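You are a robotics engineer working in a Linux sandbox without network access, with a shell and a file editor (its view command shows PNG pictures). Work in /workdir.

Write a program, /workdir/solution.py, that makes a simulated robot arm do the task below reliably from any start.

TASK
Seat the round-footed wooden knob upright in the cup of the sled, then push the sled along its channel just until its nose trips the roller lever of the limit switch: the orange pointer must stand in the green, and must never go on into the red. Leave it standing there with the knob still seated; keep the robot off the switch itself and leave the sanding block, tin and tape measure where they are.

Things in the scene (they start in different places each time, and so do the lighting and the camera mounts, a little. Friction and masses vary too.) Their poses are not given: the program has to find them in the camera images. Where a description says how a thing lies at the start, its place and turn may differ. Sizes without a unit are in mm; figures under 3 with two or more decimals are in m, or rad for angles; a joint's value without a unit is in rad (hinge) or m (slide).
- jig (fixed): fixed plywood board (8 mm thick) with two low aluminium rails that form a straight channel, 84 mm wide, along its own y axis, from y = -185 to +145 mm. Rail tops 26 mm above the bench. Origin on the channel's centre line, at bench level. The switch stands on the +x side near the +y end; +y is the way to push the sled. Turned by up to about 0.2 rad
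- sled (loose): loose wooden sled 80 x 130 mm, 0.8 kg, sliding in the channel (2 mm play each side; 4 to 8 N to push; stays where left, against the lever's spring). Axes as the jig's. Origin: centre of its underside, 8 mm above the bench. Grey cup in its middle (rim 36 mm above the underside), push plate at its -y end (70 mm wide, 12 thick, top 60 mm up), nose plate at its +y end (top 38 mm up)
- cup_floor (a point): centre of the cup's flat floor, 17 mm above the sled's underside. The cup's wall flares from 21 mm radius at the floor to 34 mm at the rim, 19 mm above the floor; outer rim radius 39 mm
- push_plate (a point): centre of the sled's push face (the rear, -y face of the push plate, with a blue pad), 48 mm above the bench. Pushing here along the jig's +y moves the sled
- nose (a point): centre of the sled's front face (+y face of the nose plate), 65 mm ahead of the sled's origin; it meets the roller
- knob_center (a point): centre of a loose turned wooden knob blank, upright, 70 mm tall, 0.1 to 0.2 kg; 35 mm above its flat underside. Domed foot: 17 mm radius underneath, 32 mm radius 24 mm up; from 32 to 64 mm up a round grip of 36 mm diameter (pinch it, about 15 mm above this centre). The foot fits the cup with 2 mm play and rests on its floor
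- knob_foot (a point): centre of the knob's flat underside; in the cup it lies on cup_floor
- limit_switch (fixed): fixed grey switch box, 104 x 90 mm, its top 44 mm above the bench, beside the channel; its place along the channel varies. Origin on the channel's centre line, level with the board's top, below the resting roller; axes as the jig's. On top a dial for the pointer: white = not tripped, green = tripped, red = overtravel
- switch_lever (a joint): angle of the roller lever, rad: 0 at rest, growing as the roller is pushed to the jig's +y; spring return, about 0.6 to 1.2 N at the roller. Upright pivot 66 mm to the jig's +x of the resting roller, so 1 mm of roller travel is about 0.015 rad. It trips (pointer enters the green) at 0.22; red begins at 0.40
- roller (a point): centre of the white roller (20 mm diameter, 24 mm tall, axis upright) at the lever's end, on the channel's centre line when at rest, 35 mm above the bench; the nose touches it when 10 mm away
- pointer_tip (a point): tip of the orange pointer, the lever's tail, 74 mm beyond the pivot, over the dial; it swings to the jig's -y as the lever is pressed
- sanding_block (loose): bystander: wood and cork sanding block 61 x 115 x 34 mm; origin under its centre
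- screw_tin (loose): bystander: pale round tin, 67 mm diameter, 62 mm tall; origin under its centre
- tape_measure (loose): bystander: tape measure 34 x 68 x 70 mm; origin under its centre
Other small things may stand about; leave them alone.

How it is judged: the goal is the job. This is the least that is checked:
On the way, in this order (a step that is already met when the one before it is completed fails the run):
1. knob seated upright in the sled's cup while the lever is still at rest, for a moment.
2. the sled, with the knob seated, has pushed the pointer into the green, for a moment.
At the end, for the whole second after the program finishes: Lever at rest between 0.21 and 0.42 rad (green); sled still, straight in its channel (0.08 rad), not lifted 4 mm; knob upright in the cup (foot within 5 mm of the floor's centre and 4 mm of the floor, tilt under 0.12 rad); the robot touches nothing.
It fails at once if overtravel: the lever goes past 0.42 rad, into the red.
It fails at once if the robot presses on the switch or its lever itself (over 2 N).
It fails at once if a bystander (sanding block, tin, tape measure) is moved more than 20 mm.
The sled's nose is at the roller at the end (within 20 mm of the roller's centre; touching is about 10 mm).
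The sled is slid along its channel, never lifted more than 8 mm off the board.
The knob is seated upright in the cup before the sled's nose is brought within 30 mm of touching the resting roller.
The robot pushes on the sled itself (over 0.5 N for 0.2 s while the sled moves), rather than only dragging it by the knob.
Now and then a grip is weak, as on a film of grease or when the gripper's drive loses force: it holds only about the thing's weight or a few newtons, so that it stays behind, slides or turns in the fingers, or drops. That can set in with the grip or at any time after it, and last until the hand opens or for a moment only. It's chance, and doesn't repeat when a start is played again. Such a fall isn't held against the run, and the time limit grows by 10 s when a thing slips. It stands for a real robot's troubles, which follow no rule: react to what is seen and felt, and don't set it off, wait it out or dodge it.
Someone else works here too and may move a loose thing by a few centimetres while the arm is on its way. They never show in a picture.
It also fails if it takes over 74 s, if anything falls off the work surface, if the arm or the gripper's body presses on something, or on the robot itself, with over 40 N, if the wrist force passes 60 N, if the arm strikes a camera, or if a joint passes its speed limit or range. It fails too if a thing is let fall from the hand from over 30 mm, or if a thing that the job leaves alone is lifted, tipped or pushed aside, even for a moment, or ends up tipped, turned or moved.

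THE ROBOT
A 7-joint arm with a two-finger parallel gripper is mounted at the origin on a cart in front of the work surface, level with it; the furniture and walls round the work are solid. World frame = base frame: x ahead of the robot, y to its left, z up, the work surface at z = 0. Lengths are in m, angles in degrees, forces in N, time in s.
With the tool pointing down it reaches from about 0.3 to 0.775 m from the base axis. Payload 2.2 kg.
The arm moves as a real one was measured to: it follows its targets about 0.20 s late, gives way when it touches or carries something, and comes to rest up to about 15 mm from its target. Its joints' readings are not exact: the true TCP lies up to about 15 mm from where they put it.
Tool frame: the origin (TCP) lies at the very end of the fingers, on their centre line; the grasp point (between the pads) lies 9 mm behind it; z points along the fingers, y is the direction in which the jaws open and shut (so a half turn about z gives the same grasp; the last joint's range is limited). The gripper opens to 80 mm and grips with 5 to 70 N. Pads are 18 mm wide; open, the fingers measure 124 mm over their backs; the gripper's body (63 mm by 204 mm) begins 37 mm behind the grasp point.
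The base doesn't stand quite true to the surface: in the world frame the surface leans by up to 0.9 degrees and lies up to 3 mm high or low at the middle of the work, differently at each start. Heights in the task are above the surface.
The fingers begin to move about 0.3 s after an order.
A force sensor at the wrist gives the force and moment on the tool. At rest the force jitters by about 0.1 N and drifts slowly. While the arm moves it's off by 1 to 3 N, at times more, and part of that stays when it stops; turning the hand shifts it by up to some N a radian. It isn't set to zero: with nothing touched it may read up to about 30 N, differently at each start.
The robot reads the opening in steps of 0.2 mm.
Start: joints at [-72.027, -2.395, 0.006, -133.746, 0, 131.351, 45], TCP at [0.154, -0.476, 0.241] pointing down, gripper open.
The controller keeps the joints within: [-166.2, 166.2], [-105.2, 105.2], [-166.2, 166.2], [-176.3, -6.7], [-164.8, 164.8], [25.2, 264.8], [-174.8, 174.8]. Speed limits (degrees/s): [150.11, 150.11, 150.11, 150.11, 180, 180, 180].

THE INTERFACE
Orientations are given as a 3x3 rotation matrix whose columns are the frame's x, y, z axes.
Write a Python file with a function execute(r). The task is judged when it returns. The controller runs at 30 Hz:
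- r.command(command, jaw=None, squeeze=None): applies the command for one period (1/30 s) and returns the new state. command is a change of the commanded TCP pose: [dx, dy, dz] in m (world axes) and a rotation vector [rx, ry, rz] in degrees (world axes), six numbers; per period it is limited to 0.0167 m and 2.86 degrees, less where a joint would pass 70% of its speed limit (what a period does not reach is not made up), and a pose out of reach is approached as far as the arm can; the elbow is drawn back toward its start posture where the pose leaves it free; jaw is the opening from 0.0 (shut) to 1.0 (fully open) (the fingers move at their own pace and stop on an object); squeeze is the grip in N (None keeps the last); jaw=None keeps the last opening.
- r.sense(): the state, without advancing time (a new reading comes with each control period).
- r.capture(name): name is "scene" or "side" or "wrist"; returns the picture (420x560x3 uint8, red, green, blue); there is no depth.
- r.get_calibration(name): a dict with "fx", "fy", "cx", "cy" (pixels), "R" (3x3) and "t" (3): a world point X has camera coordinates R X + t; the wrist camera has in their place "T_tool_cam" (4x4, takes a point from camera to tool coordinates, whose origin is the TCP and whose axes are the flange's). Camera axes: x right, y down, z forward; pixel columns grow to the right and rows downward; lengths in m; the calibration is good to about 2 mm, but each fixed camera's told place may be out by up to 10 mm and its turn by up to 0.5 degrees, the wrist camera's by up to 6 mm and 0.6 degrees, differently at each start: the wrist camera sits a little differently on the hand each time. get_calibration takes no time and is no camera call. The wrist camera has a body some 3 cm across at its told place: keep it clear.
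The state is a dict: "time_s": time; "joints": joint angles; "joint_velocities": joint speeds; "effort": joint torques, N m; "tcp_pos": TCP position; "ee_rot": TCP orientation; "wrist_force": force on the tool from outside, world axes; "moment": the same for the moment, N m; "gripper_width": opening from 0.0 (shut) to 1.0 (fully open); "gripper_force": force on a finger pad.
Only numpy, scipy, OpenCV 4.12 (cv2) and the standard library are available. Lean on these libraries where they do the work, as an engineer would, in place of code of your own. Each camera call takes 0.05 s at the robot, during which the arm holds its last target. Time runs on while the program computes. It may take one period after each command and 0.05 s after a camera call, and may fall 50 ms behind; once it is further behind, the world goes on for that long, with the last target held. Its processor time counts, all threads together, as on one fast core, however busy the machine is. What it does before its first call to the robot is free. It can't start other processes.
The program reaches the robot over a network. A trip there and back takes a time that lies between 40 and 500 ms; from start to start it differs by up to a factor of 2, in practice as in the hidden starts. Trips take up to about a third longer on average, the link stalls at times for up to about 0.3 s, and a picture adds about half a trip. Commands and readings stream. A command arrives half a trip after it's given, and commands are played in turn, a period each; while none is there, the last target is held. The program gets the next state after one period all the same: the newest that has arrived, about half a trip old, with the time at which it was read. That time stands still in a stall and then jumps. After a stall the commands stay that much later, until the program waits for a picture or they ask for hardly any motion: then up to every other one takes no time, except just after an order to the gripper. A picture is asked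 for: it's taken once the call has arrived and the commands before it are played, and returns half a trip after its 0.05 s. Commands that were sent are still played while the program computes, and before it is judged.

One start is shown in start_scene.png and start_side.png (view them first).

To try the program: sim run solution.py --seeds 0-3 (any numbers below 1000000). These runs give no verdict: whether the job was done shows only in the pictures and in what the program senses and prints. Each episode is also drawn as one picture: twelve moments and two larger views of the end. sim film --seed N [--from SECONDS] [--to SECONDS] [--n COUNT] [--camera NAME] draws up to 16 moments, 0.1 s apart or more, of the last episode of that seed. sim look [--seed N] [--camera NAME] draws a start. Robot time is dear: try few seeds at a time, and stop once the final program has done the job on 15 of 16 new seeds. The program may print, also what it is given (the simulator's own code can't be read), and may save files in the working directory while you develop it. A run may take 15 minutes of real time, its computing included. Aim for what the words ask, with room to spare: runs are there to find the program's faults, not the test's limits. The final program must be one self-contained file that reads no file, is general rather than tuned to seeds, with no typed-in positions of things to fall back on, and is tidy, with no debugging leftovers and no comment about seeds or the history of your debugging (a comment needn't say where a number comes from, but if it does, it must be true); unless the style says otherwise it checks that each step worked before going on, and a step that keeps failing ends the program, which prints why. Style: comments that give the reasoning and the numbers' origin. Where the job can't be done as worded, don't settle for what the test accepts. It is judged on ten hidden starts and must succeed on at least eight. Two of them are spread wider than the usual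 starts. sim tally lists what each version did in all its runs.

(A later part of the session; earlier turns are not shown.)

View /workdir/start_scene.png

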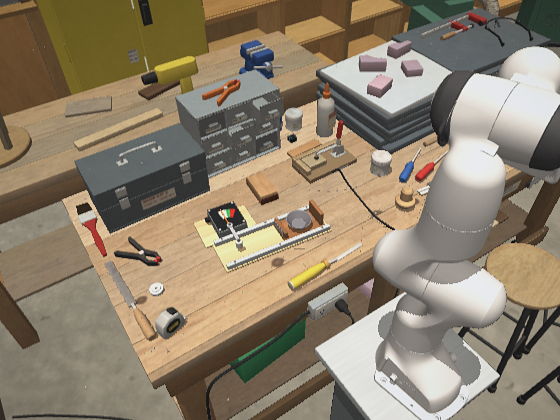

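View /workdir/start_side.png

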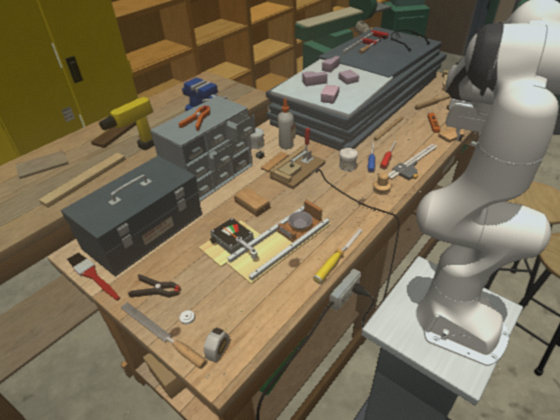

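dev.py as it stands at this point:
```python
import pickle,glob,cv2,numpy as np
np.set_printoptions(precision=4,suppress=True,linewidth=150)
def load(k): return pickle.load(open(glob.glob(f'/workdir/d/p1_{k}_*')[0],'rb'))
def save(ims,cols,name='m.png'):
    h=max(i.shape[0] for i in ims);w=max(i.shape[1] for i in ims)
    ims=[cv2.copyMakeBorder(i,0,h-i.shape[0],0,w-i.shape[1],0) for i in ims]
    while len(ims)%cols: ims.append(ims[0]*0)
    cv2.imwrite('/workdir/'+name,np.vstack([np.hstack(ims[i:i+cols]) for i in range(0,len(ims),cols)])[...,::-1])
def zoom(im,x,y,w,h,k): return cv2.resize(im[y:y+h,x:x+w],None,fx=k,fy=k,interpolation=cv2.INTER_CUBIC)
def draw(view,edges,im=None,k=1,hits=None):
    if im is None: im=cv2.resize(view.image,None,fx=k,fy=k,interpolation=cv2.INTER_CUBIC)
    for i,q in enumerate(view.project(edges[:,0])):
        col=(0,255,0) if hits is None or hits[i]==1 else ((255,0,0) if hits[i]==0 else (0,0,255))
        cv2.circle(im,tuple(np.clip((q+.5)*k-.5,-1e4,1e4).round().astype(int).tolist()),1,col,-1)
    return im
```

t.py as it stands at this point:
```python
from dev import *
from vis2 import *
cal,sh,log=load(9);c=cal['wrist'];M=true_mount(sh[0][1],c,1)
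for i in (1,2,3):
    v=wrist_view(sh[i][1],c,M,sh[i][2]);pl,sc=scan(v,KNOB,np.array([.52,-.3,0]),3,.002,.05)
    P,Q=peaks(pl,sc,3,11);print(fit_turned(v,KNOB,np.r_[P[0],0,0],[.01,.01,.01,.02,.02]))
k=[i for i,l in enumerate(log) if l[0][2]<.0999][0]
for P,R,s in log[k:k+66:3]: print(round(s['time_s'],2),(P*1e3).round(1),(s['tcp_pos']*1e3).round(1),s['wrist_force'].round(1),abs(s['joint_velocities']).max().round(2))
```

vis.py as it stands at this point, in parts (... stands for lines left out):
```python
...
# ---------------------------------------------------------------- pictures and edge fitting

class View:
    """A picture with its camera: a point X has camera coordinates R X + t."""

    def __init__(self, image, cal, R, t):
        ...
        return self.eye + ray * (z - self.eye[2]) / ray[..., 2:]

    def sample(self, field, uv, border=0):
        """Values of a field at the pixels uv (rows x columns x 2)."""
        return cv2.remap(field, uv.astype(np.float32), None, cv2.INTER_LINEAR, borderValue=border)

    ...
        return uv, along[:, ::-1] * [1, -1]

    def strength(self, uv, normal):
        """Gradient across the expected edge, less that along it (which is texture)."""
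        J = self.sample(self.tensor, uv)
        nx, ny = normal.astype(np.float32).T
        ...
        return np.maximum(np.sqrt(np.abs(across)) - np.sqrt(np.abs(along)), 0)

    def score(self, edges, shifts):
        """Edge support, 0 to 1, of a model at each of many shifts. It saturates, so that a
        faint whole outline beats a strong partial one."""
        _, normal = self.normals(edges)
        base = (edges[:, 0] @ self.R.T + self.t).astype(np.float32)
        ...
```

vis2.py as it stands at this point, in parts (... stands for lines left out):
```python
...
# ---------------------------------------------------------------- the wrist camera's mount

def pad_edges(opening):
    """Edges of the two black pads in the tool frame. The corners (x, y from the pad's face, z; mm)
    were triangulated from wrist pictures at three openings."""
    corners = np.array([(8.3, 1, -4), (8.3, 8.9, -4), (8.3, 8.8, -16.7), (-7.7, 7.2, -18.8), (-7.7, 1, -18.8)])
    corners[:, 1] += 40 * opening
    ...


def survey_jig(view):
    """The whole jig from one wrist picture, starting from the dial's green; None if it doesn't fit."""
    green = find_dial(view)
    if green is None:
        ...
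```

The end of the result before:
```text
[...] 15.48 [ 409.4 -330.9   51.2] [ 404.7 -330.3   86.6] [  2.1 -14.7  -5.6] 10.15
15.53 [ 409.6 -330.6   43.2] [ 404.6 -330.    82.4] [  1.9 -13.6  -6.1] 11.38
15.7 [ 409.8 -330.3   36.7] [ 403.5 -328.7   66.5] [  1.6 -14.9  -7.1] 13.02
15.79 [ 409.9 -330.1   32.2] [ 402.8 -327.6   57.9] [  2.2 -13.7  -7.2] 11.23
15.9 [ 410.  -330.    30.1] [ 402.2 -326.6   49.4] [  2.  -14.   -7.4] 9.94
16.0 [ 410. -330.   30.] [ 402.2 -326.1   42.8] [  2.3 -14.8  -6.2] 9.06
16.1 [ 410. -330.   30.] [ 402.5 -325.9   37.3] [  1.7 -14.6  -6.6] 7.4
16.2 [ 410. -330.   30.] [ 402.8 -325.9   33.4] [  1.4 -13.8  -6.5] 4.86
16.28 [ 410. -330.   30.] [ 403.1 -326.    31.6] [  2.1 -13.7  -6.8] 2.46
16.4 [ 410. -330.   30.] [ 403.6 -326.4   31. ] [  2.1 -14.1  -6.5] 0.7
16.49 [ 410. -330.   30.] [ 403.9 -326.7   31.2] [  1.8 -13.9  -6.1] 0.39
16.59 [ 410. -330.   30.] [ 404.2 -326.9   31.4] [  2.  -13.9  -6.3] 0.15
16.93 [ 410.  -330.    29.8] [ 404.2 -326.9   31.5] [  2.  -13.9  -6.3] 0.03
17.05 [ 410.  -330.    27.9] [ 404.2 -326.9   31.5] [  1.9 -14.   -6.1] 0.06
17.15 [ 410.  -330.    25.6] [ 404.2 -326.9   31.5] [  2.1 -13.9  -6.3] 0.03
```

```bash
cd /workdir; cat > solution.py <<'E'
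"""Seat the knob in the sled's cup, then push the sled until the switch's pointer is in the green.

The fixed cameras say roughly where to look. Everything the hand touches is then measured from
close by with the wrist camera, by fitting the things' known edges, so that the errors of the
joints' readings cancel. The last of the push is steered by reading the dial in the fixed cameras.
"""
import cv2
import numpy as np
from scipy.ndimage import maximum_filter
from scipy.optimize import least_squares
from scipy.spatial.transform import Rotation
from scipy.special import ndtr

MM = 1e-3
UP = np.array([0.0, 0.0, 1.0])
RATE = 30
FIXED = ("scene", "side")


class Failure(Exception):
    """A step kept failing; the program ends and says why."""


class Retry(Exception):
    """The knob is not where or how it should be; look for it again."""


def unit(v):
    return v / (np.linalg.norm(v, axis=-1, keepdims=True) + 1e-12)


def turn(rotvec):
    return cv2.Rodrigues(np.asarray(rotvec, float))[0]


def level(v):
    return v * [1, 1, 0]


# ---------------------------------------------------------------- pictures and edge fitting

FAINT = 0.03   # gradient per pixel at which an edge counts half


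class View:
    """A picture with its camera: a point X has camera coordinates R X + t."""

    def __init__(self, image, cal, R, t):
        self.image, self.R, self.t = image, np.asarray(R), np.asarray(t)
        self.eye = -self.R.T @ self.t
        self.f = np.array([cal["fx"], cal["fy"]])
        self.c = np.array([cal["cx"], cal["cy"]])
        self.hidden = np.ones(image.shape[:2], np.uint8)
        self.hidden[2:-2, 2:-2] = 0
        # Wood on wood often differs in hue alone, and shadows hardly change hue, so edges are
        # taken in log brightness and in two log colour ratios, the ratios weighted up.
        log = np.log(cv2.GaussianBlur(image.astype(np.float32), (0, 0), 0.8) + 15)
        channels = cv2.transform(log, np.array([[0.33, 0.33, 0.33], [3, -3, 0], [0, 2.5, -2.5]]))
        gx, gy = (cv2.Sobel(channels, -1, *d, scale=0.125) for d in ((1, 0), (0, 1)))
        self.tensor = cv2.merge([cv2.transform(g, np.ones((1, 3))) for g in (gx * gx, gx * gy, gy * gy)])

    def project(self, X):
        Y = X @ self.R.T + self.t
        return Y[..., :2] / np.maximum(Y[..., 2:], 0.01) * self.f + self.c

    def on_plane(self, uv, z):
        ray = np.concatenate([(uv - self.c) / self.f, np.ones_like(uv[..., :1])], -1) @ self.R
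        return self.eye + ray * (z - self.eye[2]) / ray[..., 2:]

    def sample(self, field, uv, border=0):
        """Values of a field at the pixels uv (rows x columns x 2)."""
        return cv2.remap(field, uv.astype(np.float32), None, cv2.INTER_LINEAR, borderValue=border)

    def visible(self, uv):
        return self.sample(self.hidden, uv, border=1) == 0

    def hide(self, points):
        """Leave out what lies behind a convex body."""
        cv2.fillConvexPoly(self.hidden, cv2.convexHull(self.project(points).astype(np.int32)), 1)

    def normals(self, edges):
        """Pixels and picture normals of edge elements, which are pairs (point, tangent)."""
        uv = self.project(edges[:, 0])
        along = unit(self.project(edges[:, 0] + 1e-4 * edges[:, 1]) - uv)
        return uv, along[:, ::-1] * [1, -1]

    def strength(self, uv, normal):
        """Gradient across the expected edge, less that along it (which is texture)."""
        J = self.sample(self.tensor, uv)
        nx, ny = normal.astype(np.float32).T
        across = J[..., 0] * (nx * nx) + J[..., 1] * (2 * nx * ny) + J[..., 2] * (ny * ny)
        along = J[..., 0] + J[..., 2] - across
        return np.maximum(np.sqrt(np.abs(across)) - np.sqrt(np.abs(along)), 0)

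    def score(self, edges, shifts):
        """Edge support, 0 to 1, of a model at each of many shifts. It saturates, so that a
        faint whole outline beats a strong partial one."""
        _, normal = self.normals(edges)
        K = np.array([[self.f[0], 0, self.c[0]], [0, self.f[1], self.c[1]], [0, 0, 1]])
        Y = (np.float32((edges[:, 0] @ self.R.T + self.t) @ K.T)
             + np.float32(shifts @ self.R.T @ K.T)[:, None])
        uv = Y[..., :2] / np.maximum(Y[..., 2:], 0.01)
        g, seen = self.strength(uv, normal), self.visible(uv)
        return (seen * g / (g + FAINT)).sum(1) / np.maximum(seen.sum(1), 0.6 * len(edges))

    def best_shift(self, edges, shifts):
        return shifts[self.score(edges, shifts).argmax()]


def fit(view, model, start, sigma, reaches=(5, 3, 2, 2)):
    """Fit a model's edges to the picture, looking ever fewer pixels (reaches) to either side.
    model(p) gives a function from parameters near p to edge elements; sigma is how far each
    parameter is expected to lie from its start. Returns the parameters and, for each element,
    1 (on an edge), 0 (no edge there) or nan (not in sight)."""
    start, sigma = np.asarray(start, float), np.asarray(sigma, float)
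    p = start
    for reach in reaches:
        edges = model(p)
        uv, normal = view.normals(edges(p))
        steps = np.arange(-reach - 1, reach + 1.01, 0.5)
        probes = uv + steps[:, None, None] * normal
        g = view.strength(probes, normal)
        peak = (g[1:-1] >= g[:-2]) & (g[1:-1] > g[2:])
        merit = peak * g[1:-1] / (g[1:-1] + 2 * FAINT) / (1 + (steps[1:-1, None] / (1.5 * reach)) ** 2)
        k, i = merit.argmax(0) + 1, np.arange(len(uv))
        a, b, c = g[k - 1, i], g[k, i], g[k + 1, i]
        offset = steps[k] + 0.25 * np.clip((c - a) / np.maximum(2 * b - a - c, 1e-6), -1, 1)
        seen = view.visible(probes).all(0)
        weight = seen * peak[k - 1, i] * b / (b + FAINT)
        found = uv + offset[:, None] * normal

        def miss(q):
            return ((view.project(edges(q)[:, 0]) - found) * normal).sum(1)

        def residual(x):   # Cauchy loss on the edges, plain squares on the prior
            e = miss(start + x * sigma) / (0.3 * reach)
            return np.r_[weight * np.sign(e) * np.sqrt(np.log1p(e * e)), x]

        p = start + sigma * least_squares(residual, (p - start) / sigma, method="lm",
                                          ftol=1e-3, max_nfev=6 * (len(p) + 1)).x
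    return p, np.where(seen, (np.abs(miss(p)) < 1.2) & (weight > 0.25), np.nan)


def support(hits):
    """Share of the visible edge elements that were found; 0 if hardly any are in sight."""
    return float(np.nanmean(hits)) if np.isfinite(hits).mean() >= 0.15 else 0.0


def line(a, b, n):
    """n edge elements on a straight line; sizes in mm."""
    a, b = np.array(a, float), np.array(b, float)
    points = a + (np.arange(n)[:, None] + 0.5) / n * (b - a)
    return np.stack([points * MM, np.tile(unit(b - a), (n, 1))], 1)


def arc(radius, z, n, first=0.0, last=2 * np.pi):
    """n edge elements on a level circle about the z axis; sizes in mm."""
    a = first + (np.arange(n) + 0.5) / n * (last - first)
    c, s, o = np.cos(a), np.sin(a), np.zeros(n)
    return np.stack([np.c_[radius * c, radius * s, o + z] * MM, np.c_[-s, c, o]], 1)


def placed(edges, shift, R=np.eye(3)):
    out = (edges.reshape(-1, 3) @ R.T).reshape(edges.shape)
    out[:, 0] += shift
    return out


def grid(half, step):
    """Points on a grid about zero; half is its reach along x, y and z."""
    axes = [np.arange(-h, h + step / 2, step) for h in half]
    return np.stack(np.meshgrid(*axes, indexing="ij"), -1).reshape(-1, 3)


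# ---------------------------------------------------------------- the wrist camera

def pad_edges(opening):
    """Edges of the two black pads in the tool frame. The corners (x, y from the pad's face, z;
    mm) were triangulated from wrist pictures at three openings."""
    corners = np.array([(8.3, 1, -4), (8.3, 8.9, -4), (8.3, 8.8, -16.7), (-7.7, 7.2, -18.8), (-7.7, 1, -18.8)])
    corners[:, 1] += 40 * opening
    return np.concatenate([line(a * side, b * side, 5)
                           for side in ([1, 1, 1], [1, -1, 1]) for a, b in zip(corners, corners[1:])])


def true_mount(image, cal, opening):
    """T_tool_cam corrected so that the pads are seen where they are: the told mount is up to
    6 mm out, too much for 18 mm pads on a round grip. None if the pads aren't found."""
    T = np.array(cal["T_tool_cam"], float)
    view = View(image, cal, T[:3, :3].T, -T[:3, :3].T @ T[:3, 3])
    edges = pad_edges(opening)
    start = np.r_[view.best_shift(edges, grid([9 * MM] * 3, MM)), 0, 0, 0]
    p, hits = fit(view, lambda _: lambda q: placed(edges, q[:3], turn(q[3:])),
                  start, [5 * MM] * 3 + [0.003] * 3, (4, 2, 2))
    error = np.eye(4)
    error[:3, :3], error[:3, 3] = turn(p[3:]), p[:3]
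    return np.linalg.inv(error) @ T if support(hits) > 0.65 else None


def wrist_view(image, cal, mount, state):
    """A wrist picture placed in the world, with the fingers and the hand's body left out."""
    R, p = state["ee_rot"], state["tcp_pos"]
    to_world = R @ mount[:3, :3]
    view = View(image, cal, to_world.T, -to_world.T @ (p + R @ mount[:3, 3]))
    gap = 40 * state["gripper_width"]
    pad = [(x, gap + y, z) for x in (-10, 10) for y in (-2, 15) for z in (-2, -19)]
    finger = [(x, gap + y, z) for x in (-12, 12) for y, z in ((6, -17), (17, -17), (8, -45), (28, -45))]
    for side in (-1, 1):
        for body in (pad, finger):
            view.hide((np.array(body) * [1, side, 1] * MM) @ R.T + p)
    view.hidden[int(view.project(p + R @ [0.0315, 0, -0.046])[1]) - 3:] = 1
    return view


# ---------------------------------------------------------------- turned things: knob and tin

def solid(*profile):
    """Points on a convex turned part with a profile of (radius, height) in mm."""
    return np.concatenate([arc(radius, z, 48)[:, 0] for radius, z in profile])


# The task's sizes; the foot's rim and the top's chamfer are as wrist pictures show them.
KNOB = (solid((17, 0), (24, 6), (29, 15), (31.4, 24), (31.2, 27), (29.5, 30)),
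        solid((18, 32), (18, 64), (13.5, 70)))
TIN = (solid((33.5, 0), (33.5, 62)),)


def outline(view, parts, origin, R=np.eye(3), n=24):
    """Edge elements, in the thing's own frame, of its parts' outlines as the camera sees them.
    The lowest part gets twice as many: in shadow the knob's grip vanishes against its foot."""
    out, covers = [], []
    for points in parts[::-1]:
        uv = view.project(points @ R.T + origin).astype(np.float32)
        ring = cv2.convexHull(uv, returnPoints=False)[:, 0]
        ring = np.r_[ring, ring[0]]
        length = np.r_[0, np.cumsum(np.linalg.norm(np.diff(uv[ring], axis=0), axis=1))]
        at = np.linspace(0, 1, 2 * n if points is parts[0] else n, endpoint=False)
        here, ahead, behind = (np.column_stack([np.interp((at + d) % 1, length / length[-1], x)
                                                for x in points[ring].T]) for d in (0, 0.01, -0.01))
        free = [all(cv2.pointPolygonTest(cover, tuple(q), True) < -1 for cover in covers)
                for q in view.project(here @ R.T + origin)]
        out.append(np.stack([here, unit(ahead - behind)], 1)[free])
        covers.append(uv[ring])
    return np.concatenate(out)


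def woodiness(view, places):
    """0 to 1 for each place: how far the colours above it are warm like wood, not grey or garish."""
    heights = np.outer([0.035, 0.05, 0.065], UP)
    uv = view.project(places.reshape(-1, 1, 3) + heights).reshape(len(places), -1, 2)
    log = np.log(view.sample(view.image, uv).astype(np.float32) + 15)
    red, yellow = log[..., 0] - log[..., 1], log[..., 1] - log[..., 2]
    wood = np.clip((red + yellow - 0.25) / 0.15, 0, 1) * (abs(red - 0.29) < 0.26) * (abs(yellow - 0.45) < 0.35)
    return wood.reshape(*places.shape[:-1], 3).mean(-1)


def scan(view, parts, centre, tiles, size, step):
    """Places and scores for an upright turned thing on a level square of tiles x tiles patches
    about centre. The outline changes slowly with place, so each patch uses one."""
    n = round(size / step)
    cells = grid([(n - 1) * step / 2] * 2 + [0], step)
    places, scores = np.zeros((tiles * n, tiles * n, 3)), np.zeros((tiles * n, tiles * n))
    for i, j in np.ndindex(tiles, tiles):
        middle = centre + level(np.array([i, j, 0]) - (tiles - 1) / 2) * n * step
        patch = np.s_[i * n:(i + 1) * n, j * n:(j + 1) * n]
        places[patch] = (middle + cells).reshape(n, n, 3)
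        if view.visible(view.project(middle + cells + 0.03 * UP)[None]).any():
            edges = placed(outline(view, parts, middle, n=16), middle)
            scores[patch] = view.score(edges, cells).reshape(n, n)
    return places, scores


def peaks(places, scores, count, apart):
    top = np.flatnonzero((scores == maximum_filter(scores, apart)) & (scores > 0))
    return places.reshape(-1, 3)[top[np.argsort(-scores.flat[top])[:count]]]


class Knob:
    """The knob fitted to a wrist picture, starting from a guess of its underside's centre."""

    def __init__(self, view, foot, R=np.eye(3), reach=(0.004, 0.004, 0.012), lean=0.05):
        edges = placed(outline(view, KNOB, foot, R), foot, R)
        foot = foot + view.best_shift(edges, grid(reach, 1.5 * MM))

        def turned(q):
            return R @ turn([q[3], q[4], 0])

        def model(p):
            edges = outline(view, KNOB, p[:3], turned(p), n=32)
            return lambda q: placed(edges, q[:3], turned(q))

        p, hits = fit(view, model, np.r_[foot, 0, 0], [0.01] * 3 + [lean] * 2, (6, 4, 2, 2))
        self.foot, self.R, self.support = p[:3], turned(p), support(hits)
        self.axis = self.R[:, 2]
        self.tilt = np.arccos(np.clip(self.axis[2], -1, 1))
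        self.found = self.support > 0.5

    def hide_in(self, view):
        for points in KNOB:
            view.hide((points * 1.06) @ self.R.T + self.foot)


def standing_knob(view, near, tiles=5):
    """The knob standing at about the height of near, up to 25 mm a tile from it; or None."""
    places, scores = scan(view, KNOB, near, tiles, 0.05, 0.002)
    fits = []
    for place in peaks(places, scores * woodiness(view, places), 3, 15):
        fits.append(Knob(view, place, reach=(0.006, 0.006, 0.015)))
        if fits[-1].support > 0.7:
            break
    return max((k for k in fits if k.found), key=lambda k: k.support, default=None)


def knob_guesses(views, jig):
    """The likeliest places of the knob on the bench in the fixed cameras, the best first."""
    maps = []
    for view in views:
        places, scores = scan(view, KNOB, np.array([0.55, 0, 0]), 8, 0.13, 0.004)
        # The two cameras' calibrations may disagree by some 25 mm.
        scores *= woodiness(view, places)
        maps.append(maximum_filter(scores, 7) + 0.02 * scores)
    # The arm can hide the knob from one camera, so the better view counts more.
    scores = 0.75 * np.max(maps, 0) + 0.25 * np.min(maps, 0)
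    reachable = (places[..., 0] > 0.27) & (np.linalg.norm(places, axis=-1) < 0.775)
    return peaks(places, scores * reachable * ~jig.covers(places), 3, 31)


def find_tin(view, near):
    """The tin, if it stands within some 120 mm of near; else None."""
    places, scores = scan(view, TIN, near, 5, 0.05, 0.002)
    scores *= 1 - woodiness(view, places)
    return places.reshape(-1, 3)[scores.argmax()] if scores.max() > 0.35 else None


# ---------------------------------------------------------------- jig, sled and switch

# Heights are above the bench. Sizes that the task doesn't give were fitted to wrist pictures.
LEVER = 66 * MM
CUP_FLOOR = 25 * MM
SCREWS = np.concatenate([placed(arc(2.7, 26.3, 8), np.array([x, y, 0]) * MM)
                         for x in (-48, 48) for y in (-160, -20, 120)])
SLED = np.concatenate([arc(38.4, 44, 60), line((-25, 64, 45), (25, 64, 45), 8)])
# The switch is drawn about the lever's pivot; its angles run toward the jig's -y.
DIAL_IN, DIAL_OUT, DIAL_Z, POINTER_Z = 37.5, 73.5, 44.5, 49.7
DIAL_ANGLES = (-0.074, 0.226, 0.387, 0.631)   # borders of white, green and red
MID_GREEN = 0.31
POINTER = np.concatenate([line((14, y, POINTER_Z), (72, y, POINTER_Z), 16) for y in (-1.6, 1.6)])
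DIAL = np.concatenate([placed(line((40, 0, DIAL_Z), (71, 0, DIAL_Z), 8), 0, turn(-a * UP)) for a in DIAL_ANGLES]
                      + [arc(r, DIAL_Z, 12, -DIAL_ANGLES[-1], -DIAL_ANGLES[0]) for r in (DIAL_IN, DIAL_OUT)])
PIVOT_TO_GREEN = turn(-MID_GREEN * UP)[:, 0] * (DIAL_IN + DIAL_OUT) / 2 * MM


def rail_edges(eye_x):
    """The rails' outlines: a side that faces the camera ends at the board, one that doesn't at its top."""
    sides = [(x, 8 if (eye_x / MM - x) * out > 0 else 25.5) for x, out in ((-54, -1), (-42, 1), (42, -1), (54, 1))]
    return np.concatenate([line((x, -180, z), (x, 140, z), 24) for x, z in sides])


def find_green(view):
    """Middle of the dial's green: a green patch of the right size with red beside it; or None."""
    r, g, b = cv2.split(view.image.astype(np.float32) + 5)
    green = (g > 1.25 * r) & (g > 1.15 * b) & (g > 45) & (view.hidden == 0)
    red = np.float32((r > 1.9 * g) & (r > 1.9 * b) & (g < b + 0.12 * r) & (r > 70))
    _, _, stats, centres = cv2.connectedComponentsWithStats(green.astype(np.uint8))
    best, most = None, 0
    for area, uv in zip(stats[1:, cv2.CC_STAT_AREA], centres[1:]):
        place = view.on_plane(uv, DIAL_Z * MM)
        if place[0] < 0.3 or np.linalg.norm(place) > 0.9:
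            continue
        beside = view.sample(red, view.project(place + grid((0.025, 0.025, 0), 0.002))[None]).mean()
        size = area * (np.linalg.norm(place - view.eye) / view.f[0]) ** 2 / 3e-4   # the sector has 3 cm2
        merit = beside * min(size, 1 / size)
        if beside > 0.02 and merit > most:
            best, most = place, merit
    return best


class Jig:
    """Pose of the jig (origin, lean about x and y, turn), with the sled's x and y and the
    switch's y in it, and the lever's angle."""
    YAW, SLED_X, SLED_Y, SWITCH_Y, ANGLE = range(5, 10)

    def __init__(self, p):
        self.p = np.array(p, float)
        self.R = turn([p[3], p[4], 0]) @ turn(p[self.YAW] * UP)
        self.across, self.ahead = self.R[:, 0], self.R[:, 1]
        self.sled = self.p[:3] + self.R @ [p[self.SLED_X], p[self.SLED_Y], 0]
        self.pivot = self.p[:3] + self.R @ [LEVER, p[self.SWITCH_Y], 0]
        self.cup = self.sled + CUP_FLOOR * self.R[:, 2]

    def changed(self, index, by):
        p = self.p.copy()
        p[index] += by
        return Jig(p)

    def shifted(self, by):
        return self.changed(slice(0, 3), by)

    def covers(self, places):
        local = (places - self.p[:3]) @ self.R
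        return (np.abs(local[..., 0]) < 0.065) & (np.abs(local[..., 1] + 0.02) < 0.17)

    def travel_to(self, angle):
        """How far the sled must go for a lever angle: the nose is 65 mm ahead, the roller 10 mm in radius."""
        return self.p[self.SWITCH_Y] + LEVER * np.sin(angle) - 0.075 - self.p[self.SLED_Y]

    def rails(self, view):
        return rail_edges((view.eye - self.p[:3]) @ self.across)

    def parts(self, rails):
        return (placed(rails, self.p[:3], self.R), placed(SCREWS, self.p[:3], self.R),
                placed(SLED, self.sled, self.R), placed(DIAL, self.pivot, self.R),
                placed(POINTER, self.pivot, self.R @ turn(-self.p[self.ANGLE] * UP)))

    def slide(self, view, part, low, high):
        """The shift along the channel at which one of the parts matches best."""
        shifts = np.outer(np.arange(low, high, 0.5 * MM), self.ahead)
        return view.best_shift(self.parts(self.rails(view))[part], shifts) @ self.ahead

    def fitted(self, view, switch_sigma, angle_sigma):
        """The jig fitted to a picture; .support says how well each of its parts was seen."""
        rails = self.rails(view)
        sigma = [0.01, 0.01, 0.01, 0.02, 0.02, 0.02, 0.0015, 0.01, switch_sigma, angle_sigma]
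        p, hits = fit(view, lambda _: lambda q: np.concatenate(Jig(q).parts(rails)), self.p, sigma)
        jig = Jig(p)
        hits = np.split(hits, np.cumsum([len(e) for e in self.parts(rails)])[:-1])
        jig.support = dict(zip(("rails", "screws", "sled", "dial", "pointer"), map(support, hits)))
        return jig

    def seen_again(self, view, read_lever=False):
        """The jig in a new picture. The joints' errors shift it by some mm from pose to pose,
        and the sled may have been moved."""
        rails, screws, _, dial, _ = self.parts(self.rails(view))
        jig = self.shifted(view.best_shift(np.concatenate([rails[::2], screws, dial]), grid([9 * MM] * 3, 1.5 * MM)))
        jig = jig.changed(self.SLED_Y, jig.slide(view, 2, -0.06, 0.06))
        if read_lever:
            angles = np.arange(0, 0.6, 0.01)
            scores = [orangeness(view, placed(line((16, 0, POINTER_Z), (72, 0, POINTER_Z), 28), jig.pivot,
                                              jig.R @ turn(-a * UP))[:, 0]) for a in angles]
            jig = jig.changed(self.ANGLE, angles[np.argmax(np.convolve(scores, [1, 2, 3, 2, 1], "same"))] - jig.p[self.ANGLE])
        return jig.fitted(view, 0.002 if read_lever else 1e-4, 0.05 if read_lever else 1e-4)


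def orangeness(view, points):
    r, g, b = view.sample(view.image, view.project(points)[None])[0].astype(float).T + 10
    return np.clip(np.minimum(r - g, g - b) / r, 0, 0.3).mean()


def survey_jig(view):
    """The whole jig from one wrist picture, starting from the dial's green; None if it doesn't fit."""
    green = find_green(view)
    if green is None:
        return None
    # The height is known to 18 mm only (joints and bench), but the green lies on the same ray at
    # any height. For each turn, try heights and small sideways shifts.
    ray = (view.eye - green) / (view.eye - green)[2]
    shifts = np.array([h * ray + [x, 0, 0] for h in np.arange(-21, 22, 3) for x in (-3, -1.5, 0, 1.5, 3)]) * MM
    best, most = None, -1
    for yaw in np.arange(-0.5, 0.5, 0.012):
        origin = level(green) - turn(yaw * UP) @ (PIVOT_TO_GREEN + [LEVER, 0.09, 0])
        jig = Jig([*origin, 0, 0, yaw, 0, 0, 0.09, 0])
        rails, _, _, dial, _ = jig.parts(jig.rails(view))
        scores = view.score(np.concatenate([rails, dial]), shifts)
        if scores.max() > most:
            best, most = jig.shifted(shifts[scores.argmax()]), scores.max()
    along = best.slide(view, 1, -0.05, 0.07)
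    best = best.shifted(along * best.ahead).changed(Jig.SWITCH_Y, -along)
    jig = best.changed(Jig.SLED_Y, best.slide(view, 2, -0.16, 0.05)).fitted(view, 0.01, 0.01)
    return jig if min(jig.support[part] for part in ("rails", "sled", "dial")) > 0.45 else None


class DialReader:
    """Reads the lever's angle in a fixed camera. The pointer is only a pixel or two wide there,
    so the dial is drawn blurred and compared with the picture as a whole. The dial's pose comes
    from a picture with the lever at rest, which takes out the camera's errors."""

    def __init__(self, view, green, yaw):
        pose = np.r_[(green - turn(yaw * UP) @ PIVOT_TO_GREEN)[:2], yaw]
        for _ in range(2):
            self.frame(view, pose)
            pose = least_squares(lambda q: np.r_[self.misfit(view.image, q, 0), (q[2] - yaw) * 2000],
                                 pose, x_scale=[MM, MM, 0.02], max_nfev=15).x
        self.pose = pose

    def frame(self, view, pose):
        """Choose the pixels that show the dial and its black ground."""
        middle = view.project(np.r_[pose[:2], DIAL_Z * MM] + PIVOT_TO_GREEN).astype(int)
        uv = np.clip(middle + grid((25, 25, 0), 1)[:, :2].astype(int), 0, [559, 419])
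        radius, angle = self.polar(view.on_plane(uv, DIAL_Z * MM), pose)
        self.uv = uv[(radius > 20) & (radius < 80) & (angle > -0.2) & (angle < 0.72)]
        self.on_dial, self.on_pointer = (view.on_plane(self.uv, z * MM) for z in (DIAL_Z, POINTER_Z))

    @staticmethod
    def polar(points, pose):
        d = (points[:, :2] - pose[:2]) / MM
        return np.hypot(*d.T), pose[2] - np.arctan2(d[:, 1], d[:, 0])

    def misfit(self, image, pose, lever):
        blur = 2.4   # mm, a little under a pixel
        radius, angle = self.polar(self.on_dial, pose)
        ring = ndtr((radius - DIAL_IN) / blur) * ndtr((DIAL_OUT - radius) / blur)
        sectors = -np.diff([ndtr((angle - a) * radius / blur) for a in DIAL_ANGLES], axis=0) * ring
        radius, angle = self.polar(self.on_pointer, pose)
        side = (angle - lever) * radius
        pointer = (ndtr((side + 2) / blur) - ndtr((side - 2) / blur)) * ndtr((75 - radius) / blur)
        shares = np.c_[(sectors * (1 - pointer)).T, pointer, np.ones(len(pointer))]
        # Each region's colour is left free. Hue counts most, as shadows cross the dial.
        colours = image[self.uv[:, 1], self.uv[:, 0]] @ np.array([[0.15, 0.15, 0.15], [1, -1, 0], [0, 1, -1]]).T
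        return (colours - shares @ np.linalg.lstsq(shares, colours, rcond=None)[0]).ravel()

    def read(self, image):
        """The lever's angle; None if no angle explains the picture clearly better than the rest."""
        angles = np.arange(-0.03, 0.5, 0.005)
        costs = np.array([np.mean(self.misfit(image, self.pose, a) ** 2) for a in angles])
        return angles[costs.argmin()] if costs.min() < 0.75 * np.median(costs) else None


# ---------------------------------------------------------------- the arm

def pointing_down(yaw):
    """Tool pointing down, its x axis (the camera's side) at yaw."""
    return turn(yaw * UP) @ np.diag([1.0, -1.0, -1.0])


# The camera trails on the -y side and the jaws work along x: it then sees what lies ahead in the
# channel, and the hand's long body lies across the channel, clear of the knob.
TRAILING = -np.pi / 2


def usable_yaw(yaw, place):
    """The last joint stands at about 45 degrees + bearing - yaw; keep it 15 from its limit."""
    return max(yaw, np.arctan2(place[1], place[0]) - np.radians(115))


class Arm:
    """Smooth moves for a soft, late arm. The commanded position is goal + bias, where bias is
    the learnt difference between where the arm is sent and where it comes to be."""

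    def __init__(self, r):
        self.r, self.state = r, r.sense()
        self.goal, self.R = self.state["tcp_pos"].copy(), self.state["ee_rot"].copy()
        self.sent = [self.goal.copy()]
        self.bias = np.zeros(3)
        self.trip = 0.5
        self.jaw, self.holding = 1.0, False

    pos = property(lambda self: self.state["tcp_pos"])
    time = property(lambda self: self.state["time_s"])
    opening = property(lambda self: self.state["gripper_width"])
    lag = property(lambda self: 0.35 + 1.3 * self.trip)   # from a command to seeing its effect

    def step(self, goal=None, R=None, steer=None):
        """One period. steer is a matrix that picks the directions in which the bias is learnt."""
        if steer is not None:
            then = self.sent[max(len(self.sent) - 1 - round(self.lag * RATE), 0)]
            self.bias = np.clip(self.bias + 0.12 * steer @ (then - self.pos - self.bias), -0.015, 0.015)
        self.goal = self.goal if goal is None else goal
        R = self.R if R is None else R
        spin = Rotation.from_matrix(R @ self.R.T).as_rotvec(degrees=True)
        target = self.goal + self.bias
        self.state = self.r.command(np.r_[target - self.sent[-1], spin], jaw=self.jaw, squeeze=SQUEEZE)
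        self.sent.append(target)
        self.R = R
        if self.holding and self.opening < 0.3:
            self.holding = False
            raise Retry("the knob slipped out of the fingers")

    def force(self):
        return self.state["wrist_force"].copy()

    def move(self, goal, R=None, speed=0.25, steer=False, limit=None):
        """Straight move with a sine-shaped speed whose mean is speed. With steer, sideways
        errors are corrected on the way. False if it stopped at a force of over limit."""
        start, R0, force = self.goal, self.R, self.force()
        spin = np.zeros(3) if R is None else Rotation.from_matrix(R @ R0.T).as_rotvec()
        length, way = np.linalg.norm(goal - start), unit(goal - start)
        # The root keeps the acceleration of short moves under 0.8 m/s2.
        n = int(RATE * max(length / speed, 2.5 * np.sqrt(length), np.linalg.norm(spin) / 0.8, 0.2))
        for share in 0.5 - 0.5 * np.cos(np.pi * np.arange(1, n + 1) / n):
            self.step(start + share * (goal - start), turn(share * spin) @ R0,
                      np.eye(3) - np.outer(way, way) if steer else None)
            if limit and np.linalg.norm(self.force() - force) > limit:
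                self.yield_to(way)
                return False
        return True

    def yield_to(self, way):
        """Take back the part of a blocked move that the arm could not follow."""
        self.move(self.goal - way * max((self.goal - self.pos) @ way, 0))

    def hold(self, seconds, steer=None):
        for _ in range(round(seconds * RATE)):
            self.step(steer=steer)

    def settle(self):
        """Wait until the last command has been played and the arm is seen to be still."""
        self.hold(self.lag)
        for _ in range(RATE):
            if np.abs(self.state["joint_velocities"]).max() < 1.0:
                break
            self.step()

    def centre(self, tolerance, seconds, axes=(1, 1, 1)):
        """Let the arm arrive, and work off its error along the given world axes."""
        steer = np.diag(axes)
        self.hold(self.lag, np.diag([1, 1, 0]) @ steer)
        for _ in range(round(seconds * RATE)):
            if np.linalg.norm(steer @ (self.goal - self.pos)) < tolerance:
                break
            self.step(steer=steer)

    def set_jaw(self, jaw):
        """Order an opening and wait until the fingers have moved and stopped."""
        self.jaw = jaw
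        self.hold(self.lag + 0.15)
        recent = []
        for _ in range(2 * RATE):
            self.step()
            recent = [(t, w) for t, w in recent if t > self.time - 0.25] + [(self.time, self.opening)]
            if abs(self.opening - jaw) < 0.05 or (
                    self.time - recent[0][0] > 0.15 and abs(recent[0][1] - self.opening) < 0.006):
                break

    def capture(self, name):
        image = self.r.capture(name)
        self.state = self.r.sense()
        return image


# ---------------------------------------------------------------- the job

SQUEEZE = 40
GRIP = 41 * MM      # fingertips above the underside: the pads' middle is then 15 mm above the knob's centre
CARRY = 92 * MM     # underside above the bench: clears the push plate (68) even after sliding 20 mm
PUSH_Z = 40 * MM    # the pads then cover the push point (48) and the tips clear the rails (26)
PUSH_Y = -74 * MM   # TCP from the sled's origin when pushing: 65 to the face and half a pad


class Job:
    def __init__(self, r):
        self.arm = Arm(r)
        self.cal = {name: r.get_calibration(name) for name in (*FIXED, "wrist")}
        self.mount = self.jig = None

    def say(self, text):
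        print(f"{self.arm.time:5.1f} s  {text}")

    def fixed_view(self, name, image):
        return View(image, self.cal[name], self.cal[name]["R"], self.cal[name]["t"])

    def look(self):
        """A wrist picture with the arm at rest; only then do picture and reading belong together."""
        arm = self.arm
        arm.hold(0.5)
        for _ in range(3):
            image = arm.capture("wrist")
            if np.abs(arm.state["joint_velocities"]).max() < 1.5:
                break
        return wrist_view(image, self.cal["wrist"], self.mount, arm.state)

    def go_over(self, place, height, yaw=TRAILING, speed=0.25):
        self.arm.move(place + height * UP, pointing_down(usable_yaw(yaw, place)), speed)

    def rise(self, z, speed=0.15):
        if z > self.arm.goal[2]:
            self.arm.move(level(self.arm.goal) + z * UP, speed=speed)

    # ------------------------------------------------------------ finding things

    def survey(self):
        arm = self.arm
        images, times = {}, []
        for name in ("wrist", *FIXED):
            images[name] = arm.capture(name)
            times.append(arm.time)
        # A picture takes 0.05 s and a trip and a half.
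        arm.trip = float(np.clip((np.diff(times).min() - 0.05) / 1.5, 0.04, 0.6))
        self.mount = true_mount(images["wrist"], self.cal["wrist"], arm.opening)
        views = {name: self.fixed_view(name, images[name]) for name in FIXED}
        greens = {name: green for name in FIXED if (green := find_green(views[name])) is not None}
        if not greens:
            raise Failure("neither fixed camera shows the switch's dial")
        # From 120 mm beside and 90 mm short of the dial the picture holds both it and the sled.
        spots = [level(green) + [-0.12, -0.09, 0] for green in greens.values()]
        for spot, height in ((spots[0], 0.25), (spots[-1] + [0.02, 0, 0], 0.29), (spots[-1] - [0.02, 0, 0], 0.22)):
            self.go_over(spot, height)
            if self.mount is None:
                self.mount = true_mount(arm.capture("wrist"), self.cal["wrist"], arm.opening)
            if self.mount is not None:
                self.jig = survey_jig(self.look())
            if self.jig is not None:
                break
        else:
            raise Failure("the wrist camera can't make out " + ("the fingers" if self.mount is None else "the jig"))
        self.readers = {name: DialReader(views[name], green, self.jig.p[Jig.YAW]) for name, green in greens.items()}
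        self.bench = self.jig.p[2]
        self.say(f"jig found; the sled has {self.jig.travel_to(MID_GREEN) / MM:.0f} mm to go")
        return knob_guesses(views.values(), self.jig)

    def find_knob(self, guesses):
        """Look for the knob from above each guess in turn. Returns it and the picture."""
        for guess in guesses:
            guess = level(guess) + self.bench * UP
            self.go_over(guess, 0.17)
            view = self.look()
            knob = standing_knob(view, guess)
            if knob is not None:
                return knob, view
        raise Failure("the knob is not to be seen standing anywhere")

    def jaw_yaw(self, view, knob):
        """The turn of the hand, nearest the usual one, at which the open fingers clear the tin."""
        tin = find_tin(view, knob.foot)
        if tin is None:
            return TRAILING

        def room(yaw):   # the fingers take up 24 x 124 mm
            offset = np.abs((tin - knob.foot) @ pointing_down(yaw))[:2]
            return min(np.linalg.norm(np.maximum(offset - [0.012, 0.062], 0)) - 0.0335, 0.015)

        yaws = TRAILING + np.radians([0, 15, -15, 30, -30, 45, -45, 60, 75])
        return max((usable_yaw(yaw, knob.foot) for yaw in yaws), key=room)

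    # ------------------------------------------------------------ the knob

    def pick(self, knob, view):
        """Close in on the knob, looking again at each stage since it may be moved meanwhile."""
        arm = self.arm
        for _ in range(4):
            self.go_over(knob.foot, 0.095, self.jaw_yaw(view, knob))
            view, last = self.look(), knob
            knob = standing_knob(view, last.foot, 3)
            if knob is None:
                raise Retry("the knob is no longer there")
            if np.linalg.norm(level(knob.foot - last.foot)) < 0.012:
                break
        grip = knob.foot + GRIP * knob.axis
        force = arm.force()
        arm.move(level(grip) + arm.goal[2] * UP)
        free = arm.move(grip, speed=0.05, steer=True, limit=7)
        if free:
            arm.centre(1.5 * MM, 0.8)
        if not free or np.linalg.norm(arm.force() - force) > 7:
            raise Retry("the fingers met something on the way down")
        knob = Knob(self.look(), knob.foot, knob.R, reach=(0.012, 0.012, 0.003))
        miss = knob.foot + GRIP * knob.axis - arm.pos
        if not knob.found or np.linalg.norm(miss) > 0.015:
            raise Retry("the knob is not between the fingers")
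        if np.linalg.norm(miss) > 2.5 * MM:
            arm.move(arm.pos + miss)
            arm.centre(1.5 * MM, 1.5)
        self.lost_at = knob.foot
        arm.set_jaw(0.0)
        self.say(f"gripped: {arm.opening * 80:.1f} mm, {arm.state['gripper_force']:.0f} N")
        if abs(arm.opening * 80 - 36) > 4:
            raise Retry("the fingers did not close on the knob's grip")
        arm.holding = True
        return knob

    def held_knob(self, view):
        """The knob in the hand, where it may have slid down by up to 25 mm."""
        knob = Knob(view, self.arm.pos - (GRIP + 0.010) * UP, reach=(0.006, 0.006, 0.018), lean=0.1)
        if not knob.found:
            raise Retry("the knob is not to be seen in the hand")
        return knob

    def lower(self, target, speed):
        """Bring the held knob down on to its support, the TCP to about target, and let go."""
        arm = self.arm
        force = arm.force()
        arm.move(level(target) + arm.goal[2] * UP)
        if arm.move(target + 0.010 * UP, speed=speed, steer=True, limit=6):
            arm.centre(1.5 * MM, 1.2, axes=(1, 1, 0))
            # At 0.8 N/mm, aiming 5 mm low gives a light press; go on in steps until it is felt.
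            down = arm.pos[2] - target[2] + 0.005
            for _ in range(4):
                if (arm.force() - force)[2] > 2.5 or arm.pos[2] < target[2] - 0.005:
                    break
                arm.move(arm.goal - max(down, 0.004) * UP, speed=0.025)
                arm.settle()
                down = 0
        else:
            arm.settle()
        self.say(f"set down: {(arm.force() - force)[2]:.1f} N, {np.round((arm.pos - target) / MM, 1)} mm from the aim")
        arm.holding = False
        arm.set_jaw(1.0)

    def carry_to_cup(self, knob):
        arm, jig = self.arm, self.jig
        height = max(self.bench, knob.foot[2] - CUP_FLOOR) + CARRY + GRIP
        self.rise(height, speed=0.1)
        self.go_over(level(jig.cup), height, TRAILING + jig.p[Jig.YAW], speed=0.15)
        view = self.look()
        knob = self.held_knob(view)
        knob.hide_in(view)
        jig = jig.seen_again(view)
        self.say(f"over the cup; in hand {np.round((arm.pos - knob.foot) / MM, 1)} tilt {knob.tilt:.2f} sup {knob.support:.2f} {jig.support}")
        if jig.support["sled"] > 0.5:
            self.jig = jig
        self.lower(self.jig.cup + arm.pos - knob.foot, 0.06)

    def check_seat(self, read_lever=False):
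        """Look at the cup. Returns the knob if it is in or on it, whether it is seated, and the picture."""
        view = self.look()
        knob = Knob(view, self.jig.cup, reach=(0.012, 0.012, 0.009), lean=0.15)
        bare = view.hidden.copy()
        if knob.found:
            knob.hide_in(view)
        jig = self.jig.seen_again(view, read_lever)
        view.hidden = bare
        if jig.support["sled"] > 0.4:
            self.jig = jig
        off = knob.foot - self.jig.cup
        tilt = np.arccos(min(knob.axis @ self.jig.R[:, 2], 1))
        self.say(f"knob {np.round(off / MM, 1)} mm from the cup's floor, tilted {tilt:.2f} rad sup {knob.support:.2f} {jig.support}")
        seated = knob.found and np.linalg.norm(off[:2]) < 0.005 and abs(off[2]) < 0.005 and tilt < 0.1
        return knob if knob.found else None, seated, view

    def seat_knob(self, guesses):
        arm = self.arm
        knob, view = self.find_knob(guesses)
        for _ in range(5):
            try:
                self.carry_to_cup(self.pick(knob, view))
                self.rise(self.jig.cup[2] + 0.11)
                knob, seated, view = self.check_seat()
                if seated:
                    return
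                if knob is None:
                    raise Retry("the knob is not in the cup")
            except Retry as trouble:
                self.say(trouble)
                arm.holding, arm.jaw = False, 1.0
                place = arm.pos
                self.rise(self.bench + 0.15)
                knob, view = self.find_knob([place])
        raise Failure("the knob could not be seated in five tries")

    # ------------------------------------------------------------ the sled

    def read_dial(self, expected):
        """The lever's angle from the fixed cameras, leaving out a reading far from the expected."""
        readings = [reader.read(self.arm.capture(name)) for name, reader in self.readers.items()]
        self.say(f"dial {readings}, by the arm's travel {expected:.3f}")
        readings = [a for a in readings if a is not None and abs(a - max(expected, 0)) < 0.15]
        return np.mean(readings) if readings else None

    def push(self):
        """Push with the shut fingers' side until the pointer is in the middle of the green."""
        arm, jig = self.arm, self.jig
        touch = jig.sled + jig.R @ [0, PUSH_Y, PUSH_Z]
        end = touch + jig.travel_to(MID_GREEN) * jig.ahead
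        start = touch - 0.016 * jig.ahead
        arm.jaw = 0.0
        self.go_over(start, 0.085, usable_yaw(TRAILING + jig.p[Jig.YAW], end))
        force = arm.force()
        free = arm.move(start, speed=0.07, steer=True, limit=8)
        if free:
            arm.centre(3 * MM, 1.0)
        if not free or np.linalg.norm(arm.force() - force) > 8:
            self.say("the fingers met something behind the sled")
            return

        def reckoned():
            return np.arcsin(np.clip(((arm.pos - touch) @ jig.ahead - jig.travel_to(0)) / LEVER, -1, 1))

        def advance(distance, speed):
            if not arm.move(arm.goal + distance * jig.ahead, speed=speed, limit=25):
                raise Failure("the sled is jammed in its channel")
            arm.settle()

        # The first stroke aims 8 mm short of mid green, and the arm gives way by 5 to 15 mm more.
        advance(max((end - arm.goal) @ jig.ahead - 0.008, 0.010), 0.045)
        trim = 0.0
        for _ in range(6):
            seen = self.read_dial(reckoned() + trim)
            if seen is not None and seen > 0.04:
                trim = seen - reckoned()
            angle = reckoned() + trim
            if angle > MID_GREEN - 0.035:
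                break
            # Never more than 14 mm, and only up to 0.2 rad before the pointer has been seen to move.
            aim = MID_GREEN if trim or angle > 0.12 else 0.2
            advance(min(LEVER * (np.sin(aim) - np.sin(angle)), 0.014 if angle > 0 else 0.025), 0.02)
        self.say(f"pushed with {(force - arm.force()) @ jig.ahead:.1f} N; {np.round((arm.force()-force),1)} {np.round((arm.pos-end)@jig.R/MM,1)}")
        self.jig = jig.changed(Jig.SLED_Y, max((arm.pos - touch) @ jig.ahead, 0))
        arm.move(arm.goal - ((arm.goal - arm.pos) @ jig.ahead + 0.015) * jig.ahead, speed=0.08)

    def trip_switch(self):
        arm = self.arm
        for _ in range(3):
            self.push()
            self.rise(self.jig.cup[2] + 0.11)
            arm.jaw = 1.0
            self.go_over(self.jig.cup + 0.03 * self.jig.ahead + 0.03 * self.jig.across, 0.14)
            _, seated, _ = self.check_seat(read_lever=True)
            angle = self.jig.p[Jig.ANGLE]
            self.say(f"the pointer stands at {angle:.3f} rad; sled says {self.jig.travel_to(angle)/MM:.1f}")
            if angle > 0.40:
                raise Failure("the pointer has gone into the red")
            if not seated:
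                raise Failure("the knob no longer looks seated")
            if angle > 0.245:
                return
        raise Failure("the pointer did not reach the green in three pushes")


def execute(r):
    job = Job(r)
    try:
        job.seat_knob(job.survey())
        job.trip_switch()
        job.say("done: the knob is seated and the pointer is in the green")
    except Failure as why:
        job.say(f"gave up: {why}")
E
cat > rec.py <<'E'

_execute = execute
def execute(r):
    import pickle, glob, traceback
    class Rec:
        def __init__(s): s.log=[]; s.shots=[]
        def command(s,c,**k):
            st=r.command(c,**k); s.log.append((np.array(c),k,st)); return st
        def sense(s): return r.sense()
        def get_calibration(s,n): return r.get_calibration(n)
        def capture(s,n):
            im=r.capture(n); s.shots.append((n,im,r.sense())); return im
    q=Rec()
    try: _execute(q)
    except Exception: print(traceback.format_exc())
    cal={n:r.get_calibration(n) for n in ('scene','side','wrist')}
    name='%08d'%(abs(cal['scene']['t'][0])*1e8)
    print('rec',name)
    pickle.dump((cal,q.shots,q.log),open(f'/workdir/d/p1_{name}_r.pkl','wb'))
E
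cat > go.sh <<'E'
cd /workdir; cat solution.py rec.py $2 > devrun.py; sim run devrun.py --seeds $1
E
cat > t.py <<'E'
from dev import *
from solution import *
import time
for k in range(3):
    cal,sh,_=load(k);c=cal['wrist'];M=true_mount(sh[2][1],c,1)
    W=lambda i:wrist_view(sh[i][1],c,M,sh[i][2])
    t=time.process_time();j=survey_jig(W(6));print(j.p,j.support,time.process_time()-t)
    for i in (5,7):
        t=time.process_time();q=j.seen_again(W(i),i==7);print(q.p,q.support,time.process_time()-t)
    for i in (3,4):
        t=time.process_time();n=standing_knob(W(i),np.array([.48,-.3,j.p[2]]));print(n.foot,n.tilt,n.support,time.process_time()-t,find_tin(W(i),n.foot))
    V=[]
    for i,n in enumerate(FIXED):
        t=time.process_time();v=View(sh[i][1],cal[n],cal[n]['R'],cal[n]['t']);V.append(v);d=DialReader(v,find_green(v),j.p[5]);print(d.pose,j.pivot,d.read(v.image),d.read(sh[8+i][1]),time.process_time()-t)
    t=time.process_time();print(knob_guesses(V,j),time.process_time()-t)
E
python3 t.py
```

```text
[ 0.5303  0.0415  0.0083 -0.0132 -0.0247 -0.1754 -0.     -0.0778  0.0885 -0.0003] {'rails': 0.9032258064516129, 'screws': 1.0, 'sled': 0.9852941176470589, 'dial': 0.8392857142857143, 'pointer': 0.90625} 0.22347171600000015
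[ 0.527   0.0442  0.0061 -0.015  -0.0204 -0.1701  0.0002 -0.0781  0.0885 -0.0003] {'rails': 0.7192982456140351, 'screws': 1.0, 'sled': 0.9705882352941176, 'dial': 0.0, 'pointer': 0.0} 0.11852767600000025
[ 0.5304  0.0454  0.009  -0.0117 -0.0322 -0.1717  0.0002 -0.078   0.0881 -0.0082] {'rails': 0.765625, 'screws': 1.0, 'sled': 0.9696969696969697, 'dial': 0.9107142857142857, 'pointer': 0.6875} 0.16792435800000005
[ 0.492  -0.3735  0.0081] 0.03082740387558168 0.7395833333333334 0.13180098499999993 [ 0.58   -0.4355  0.0081]
[ 0.4941 -0.3682  0.0071] 0.029108652028152507 0.7395833333333334 0.12981194900000004 None
[ 0.5904  0.1262 -0.1756] [0.6107 0.1171 0.0093] 0.0050000000000000044 0.0050000000000000044 0.11485070800000008
[ 0.586   0.1418 -0.1763] [0.6107 0.1171 0.0093] 6.938893903907228e-18 6.938893903907228e-18 0.10424878699999995
[[ 0.476 -0.35   0.   ]
 [ 0.448 -0.466  0.   ]
 [ 0.676 -0.038  0.   ]] 0.681349059
[ 0.5538  0.0369  0.0053 -0.0236 -0.0145  0.1622 -0.     -0.0953  0.0874 -0.0018] {'rails': 0.8924731182795699, 'screws': 0.9, 'sled': 0.9705882352941176, 'dial': 0.8571428571428571, 'pointer': 1.0} 0.19335905099999984
[ 0.5507  0.0397  0.0028 -0.0212 -0.0026  0.1679 -0.0005 -0.0953  0.0874 -0.0018] {'rails': 0.7719298245614035, 'screws': 0.9166666666666666, 'sled': 1.0, 'dial': 0.0, 'pointer': 0.0} 0.08935989499999941
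[ 0.5542  0.0407  0.0059 -0.0196 -0.0138  0.1635 -0.0001 -0.0949  0.0883 -0.0083] {'rails': 0.7580645161290323, 'screws': 1.0, 'sled': 1.0, 'dial': 0.875, 'pointer': 0.875} 0.10663119999999982
[ 0.535  -0.3137  0.0026] 0.04223362757422143 0.9285714285714286 0.11494336300000008 None
[ 0.5368 -0.309   0.0043] 0.056088120193066485 0.975 0.12335652600000024 None
[0.5937 0.1531 0.1635] [0.6048 0.1339 0.0038] -0.004999999999999994 -0.004999999999999994 0.0836251180000005
[0.5879 0.1443 0.169 ] [0.6048 0.1339 0.0038] -0.014999999999999996 -0.014999999999999996 0.06924088400000006
[[ 0.532 -0.298  0.   ]
 [ 0.46  -0.478  0.   ]
 [ 0.684 -0.086  0.   ]] 0.6774029050000001
[ 0.5202  0.0641  0.0045 -0.0149 -0.0178 -0.1471  0.0002 -0.085   0.0791 -0.0042] {'rails': 0.8125, 'screws': 1.0, 'sled': 0.8088235294117647, 'dial': 0.8571428571428571, 'pointer': 0.967741935483871} 0.27966456500000003
[ 0.5173  0.0669  0.0023 -0.0134 -0.0268 -0.1421  0.0004 -0.0851  0.0791 -0.0042] {'rails': 0.7037037037037037, 'screws': 1.0, 'sled': 0.8208955223880597, 'dial': 0.0, 'pointer': 0.0} 0.10588210599999925
[ 0.5207  0.0682  0.0049 -0.0077 -0.0298 -0.1454  0.0002 -0.0845  0.0794  0.0018] {'rails': 0.6986301369863014, 'screws': 0.96875, 'sled': 0.9534883720930233, 'dial': 0.9107142857142857, 'pointer': 0.9375} 0.09818168900000046
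[ 0.3817 -0.2891 -0.0023] 0.02741461605073844 0.8875 0.12702364899999985 [ 0.2597 -0.2531 -0.0023]
[ 0.4009 -0.2937 -0.0014] 0.03958126450675879 0.95 0.13478920900000002 None
[ 0.5766  0.1594 -0.1451] [0.5971 0.1327 0.0048] 0.0050000000000000044 0.0050000000000000044 0.10255833299999928
[ 0.5953  0.1573 -0.1485] [0.5971 0.1327 0.0048] 6.938893903907228e-18 6.938893903907228e-18 0.06737528699999995
[[ 0.376 -0.254  0.   ]
 [ 0.468 -0.47   0.   ]
 [ 0.604  0.222  0.   ]] 0.43529900799999943
```

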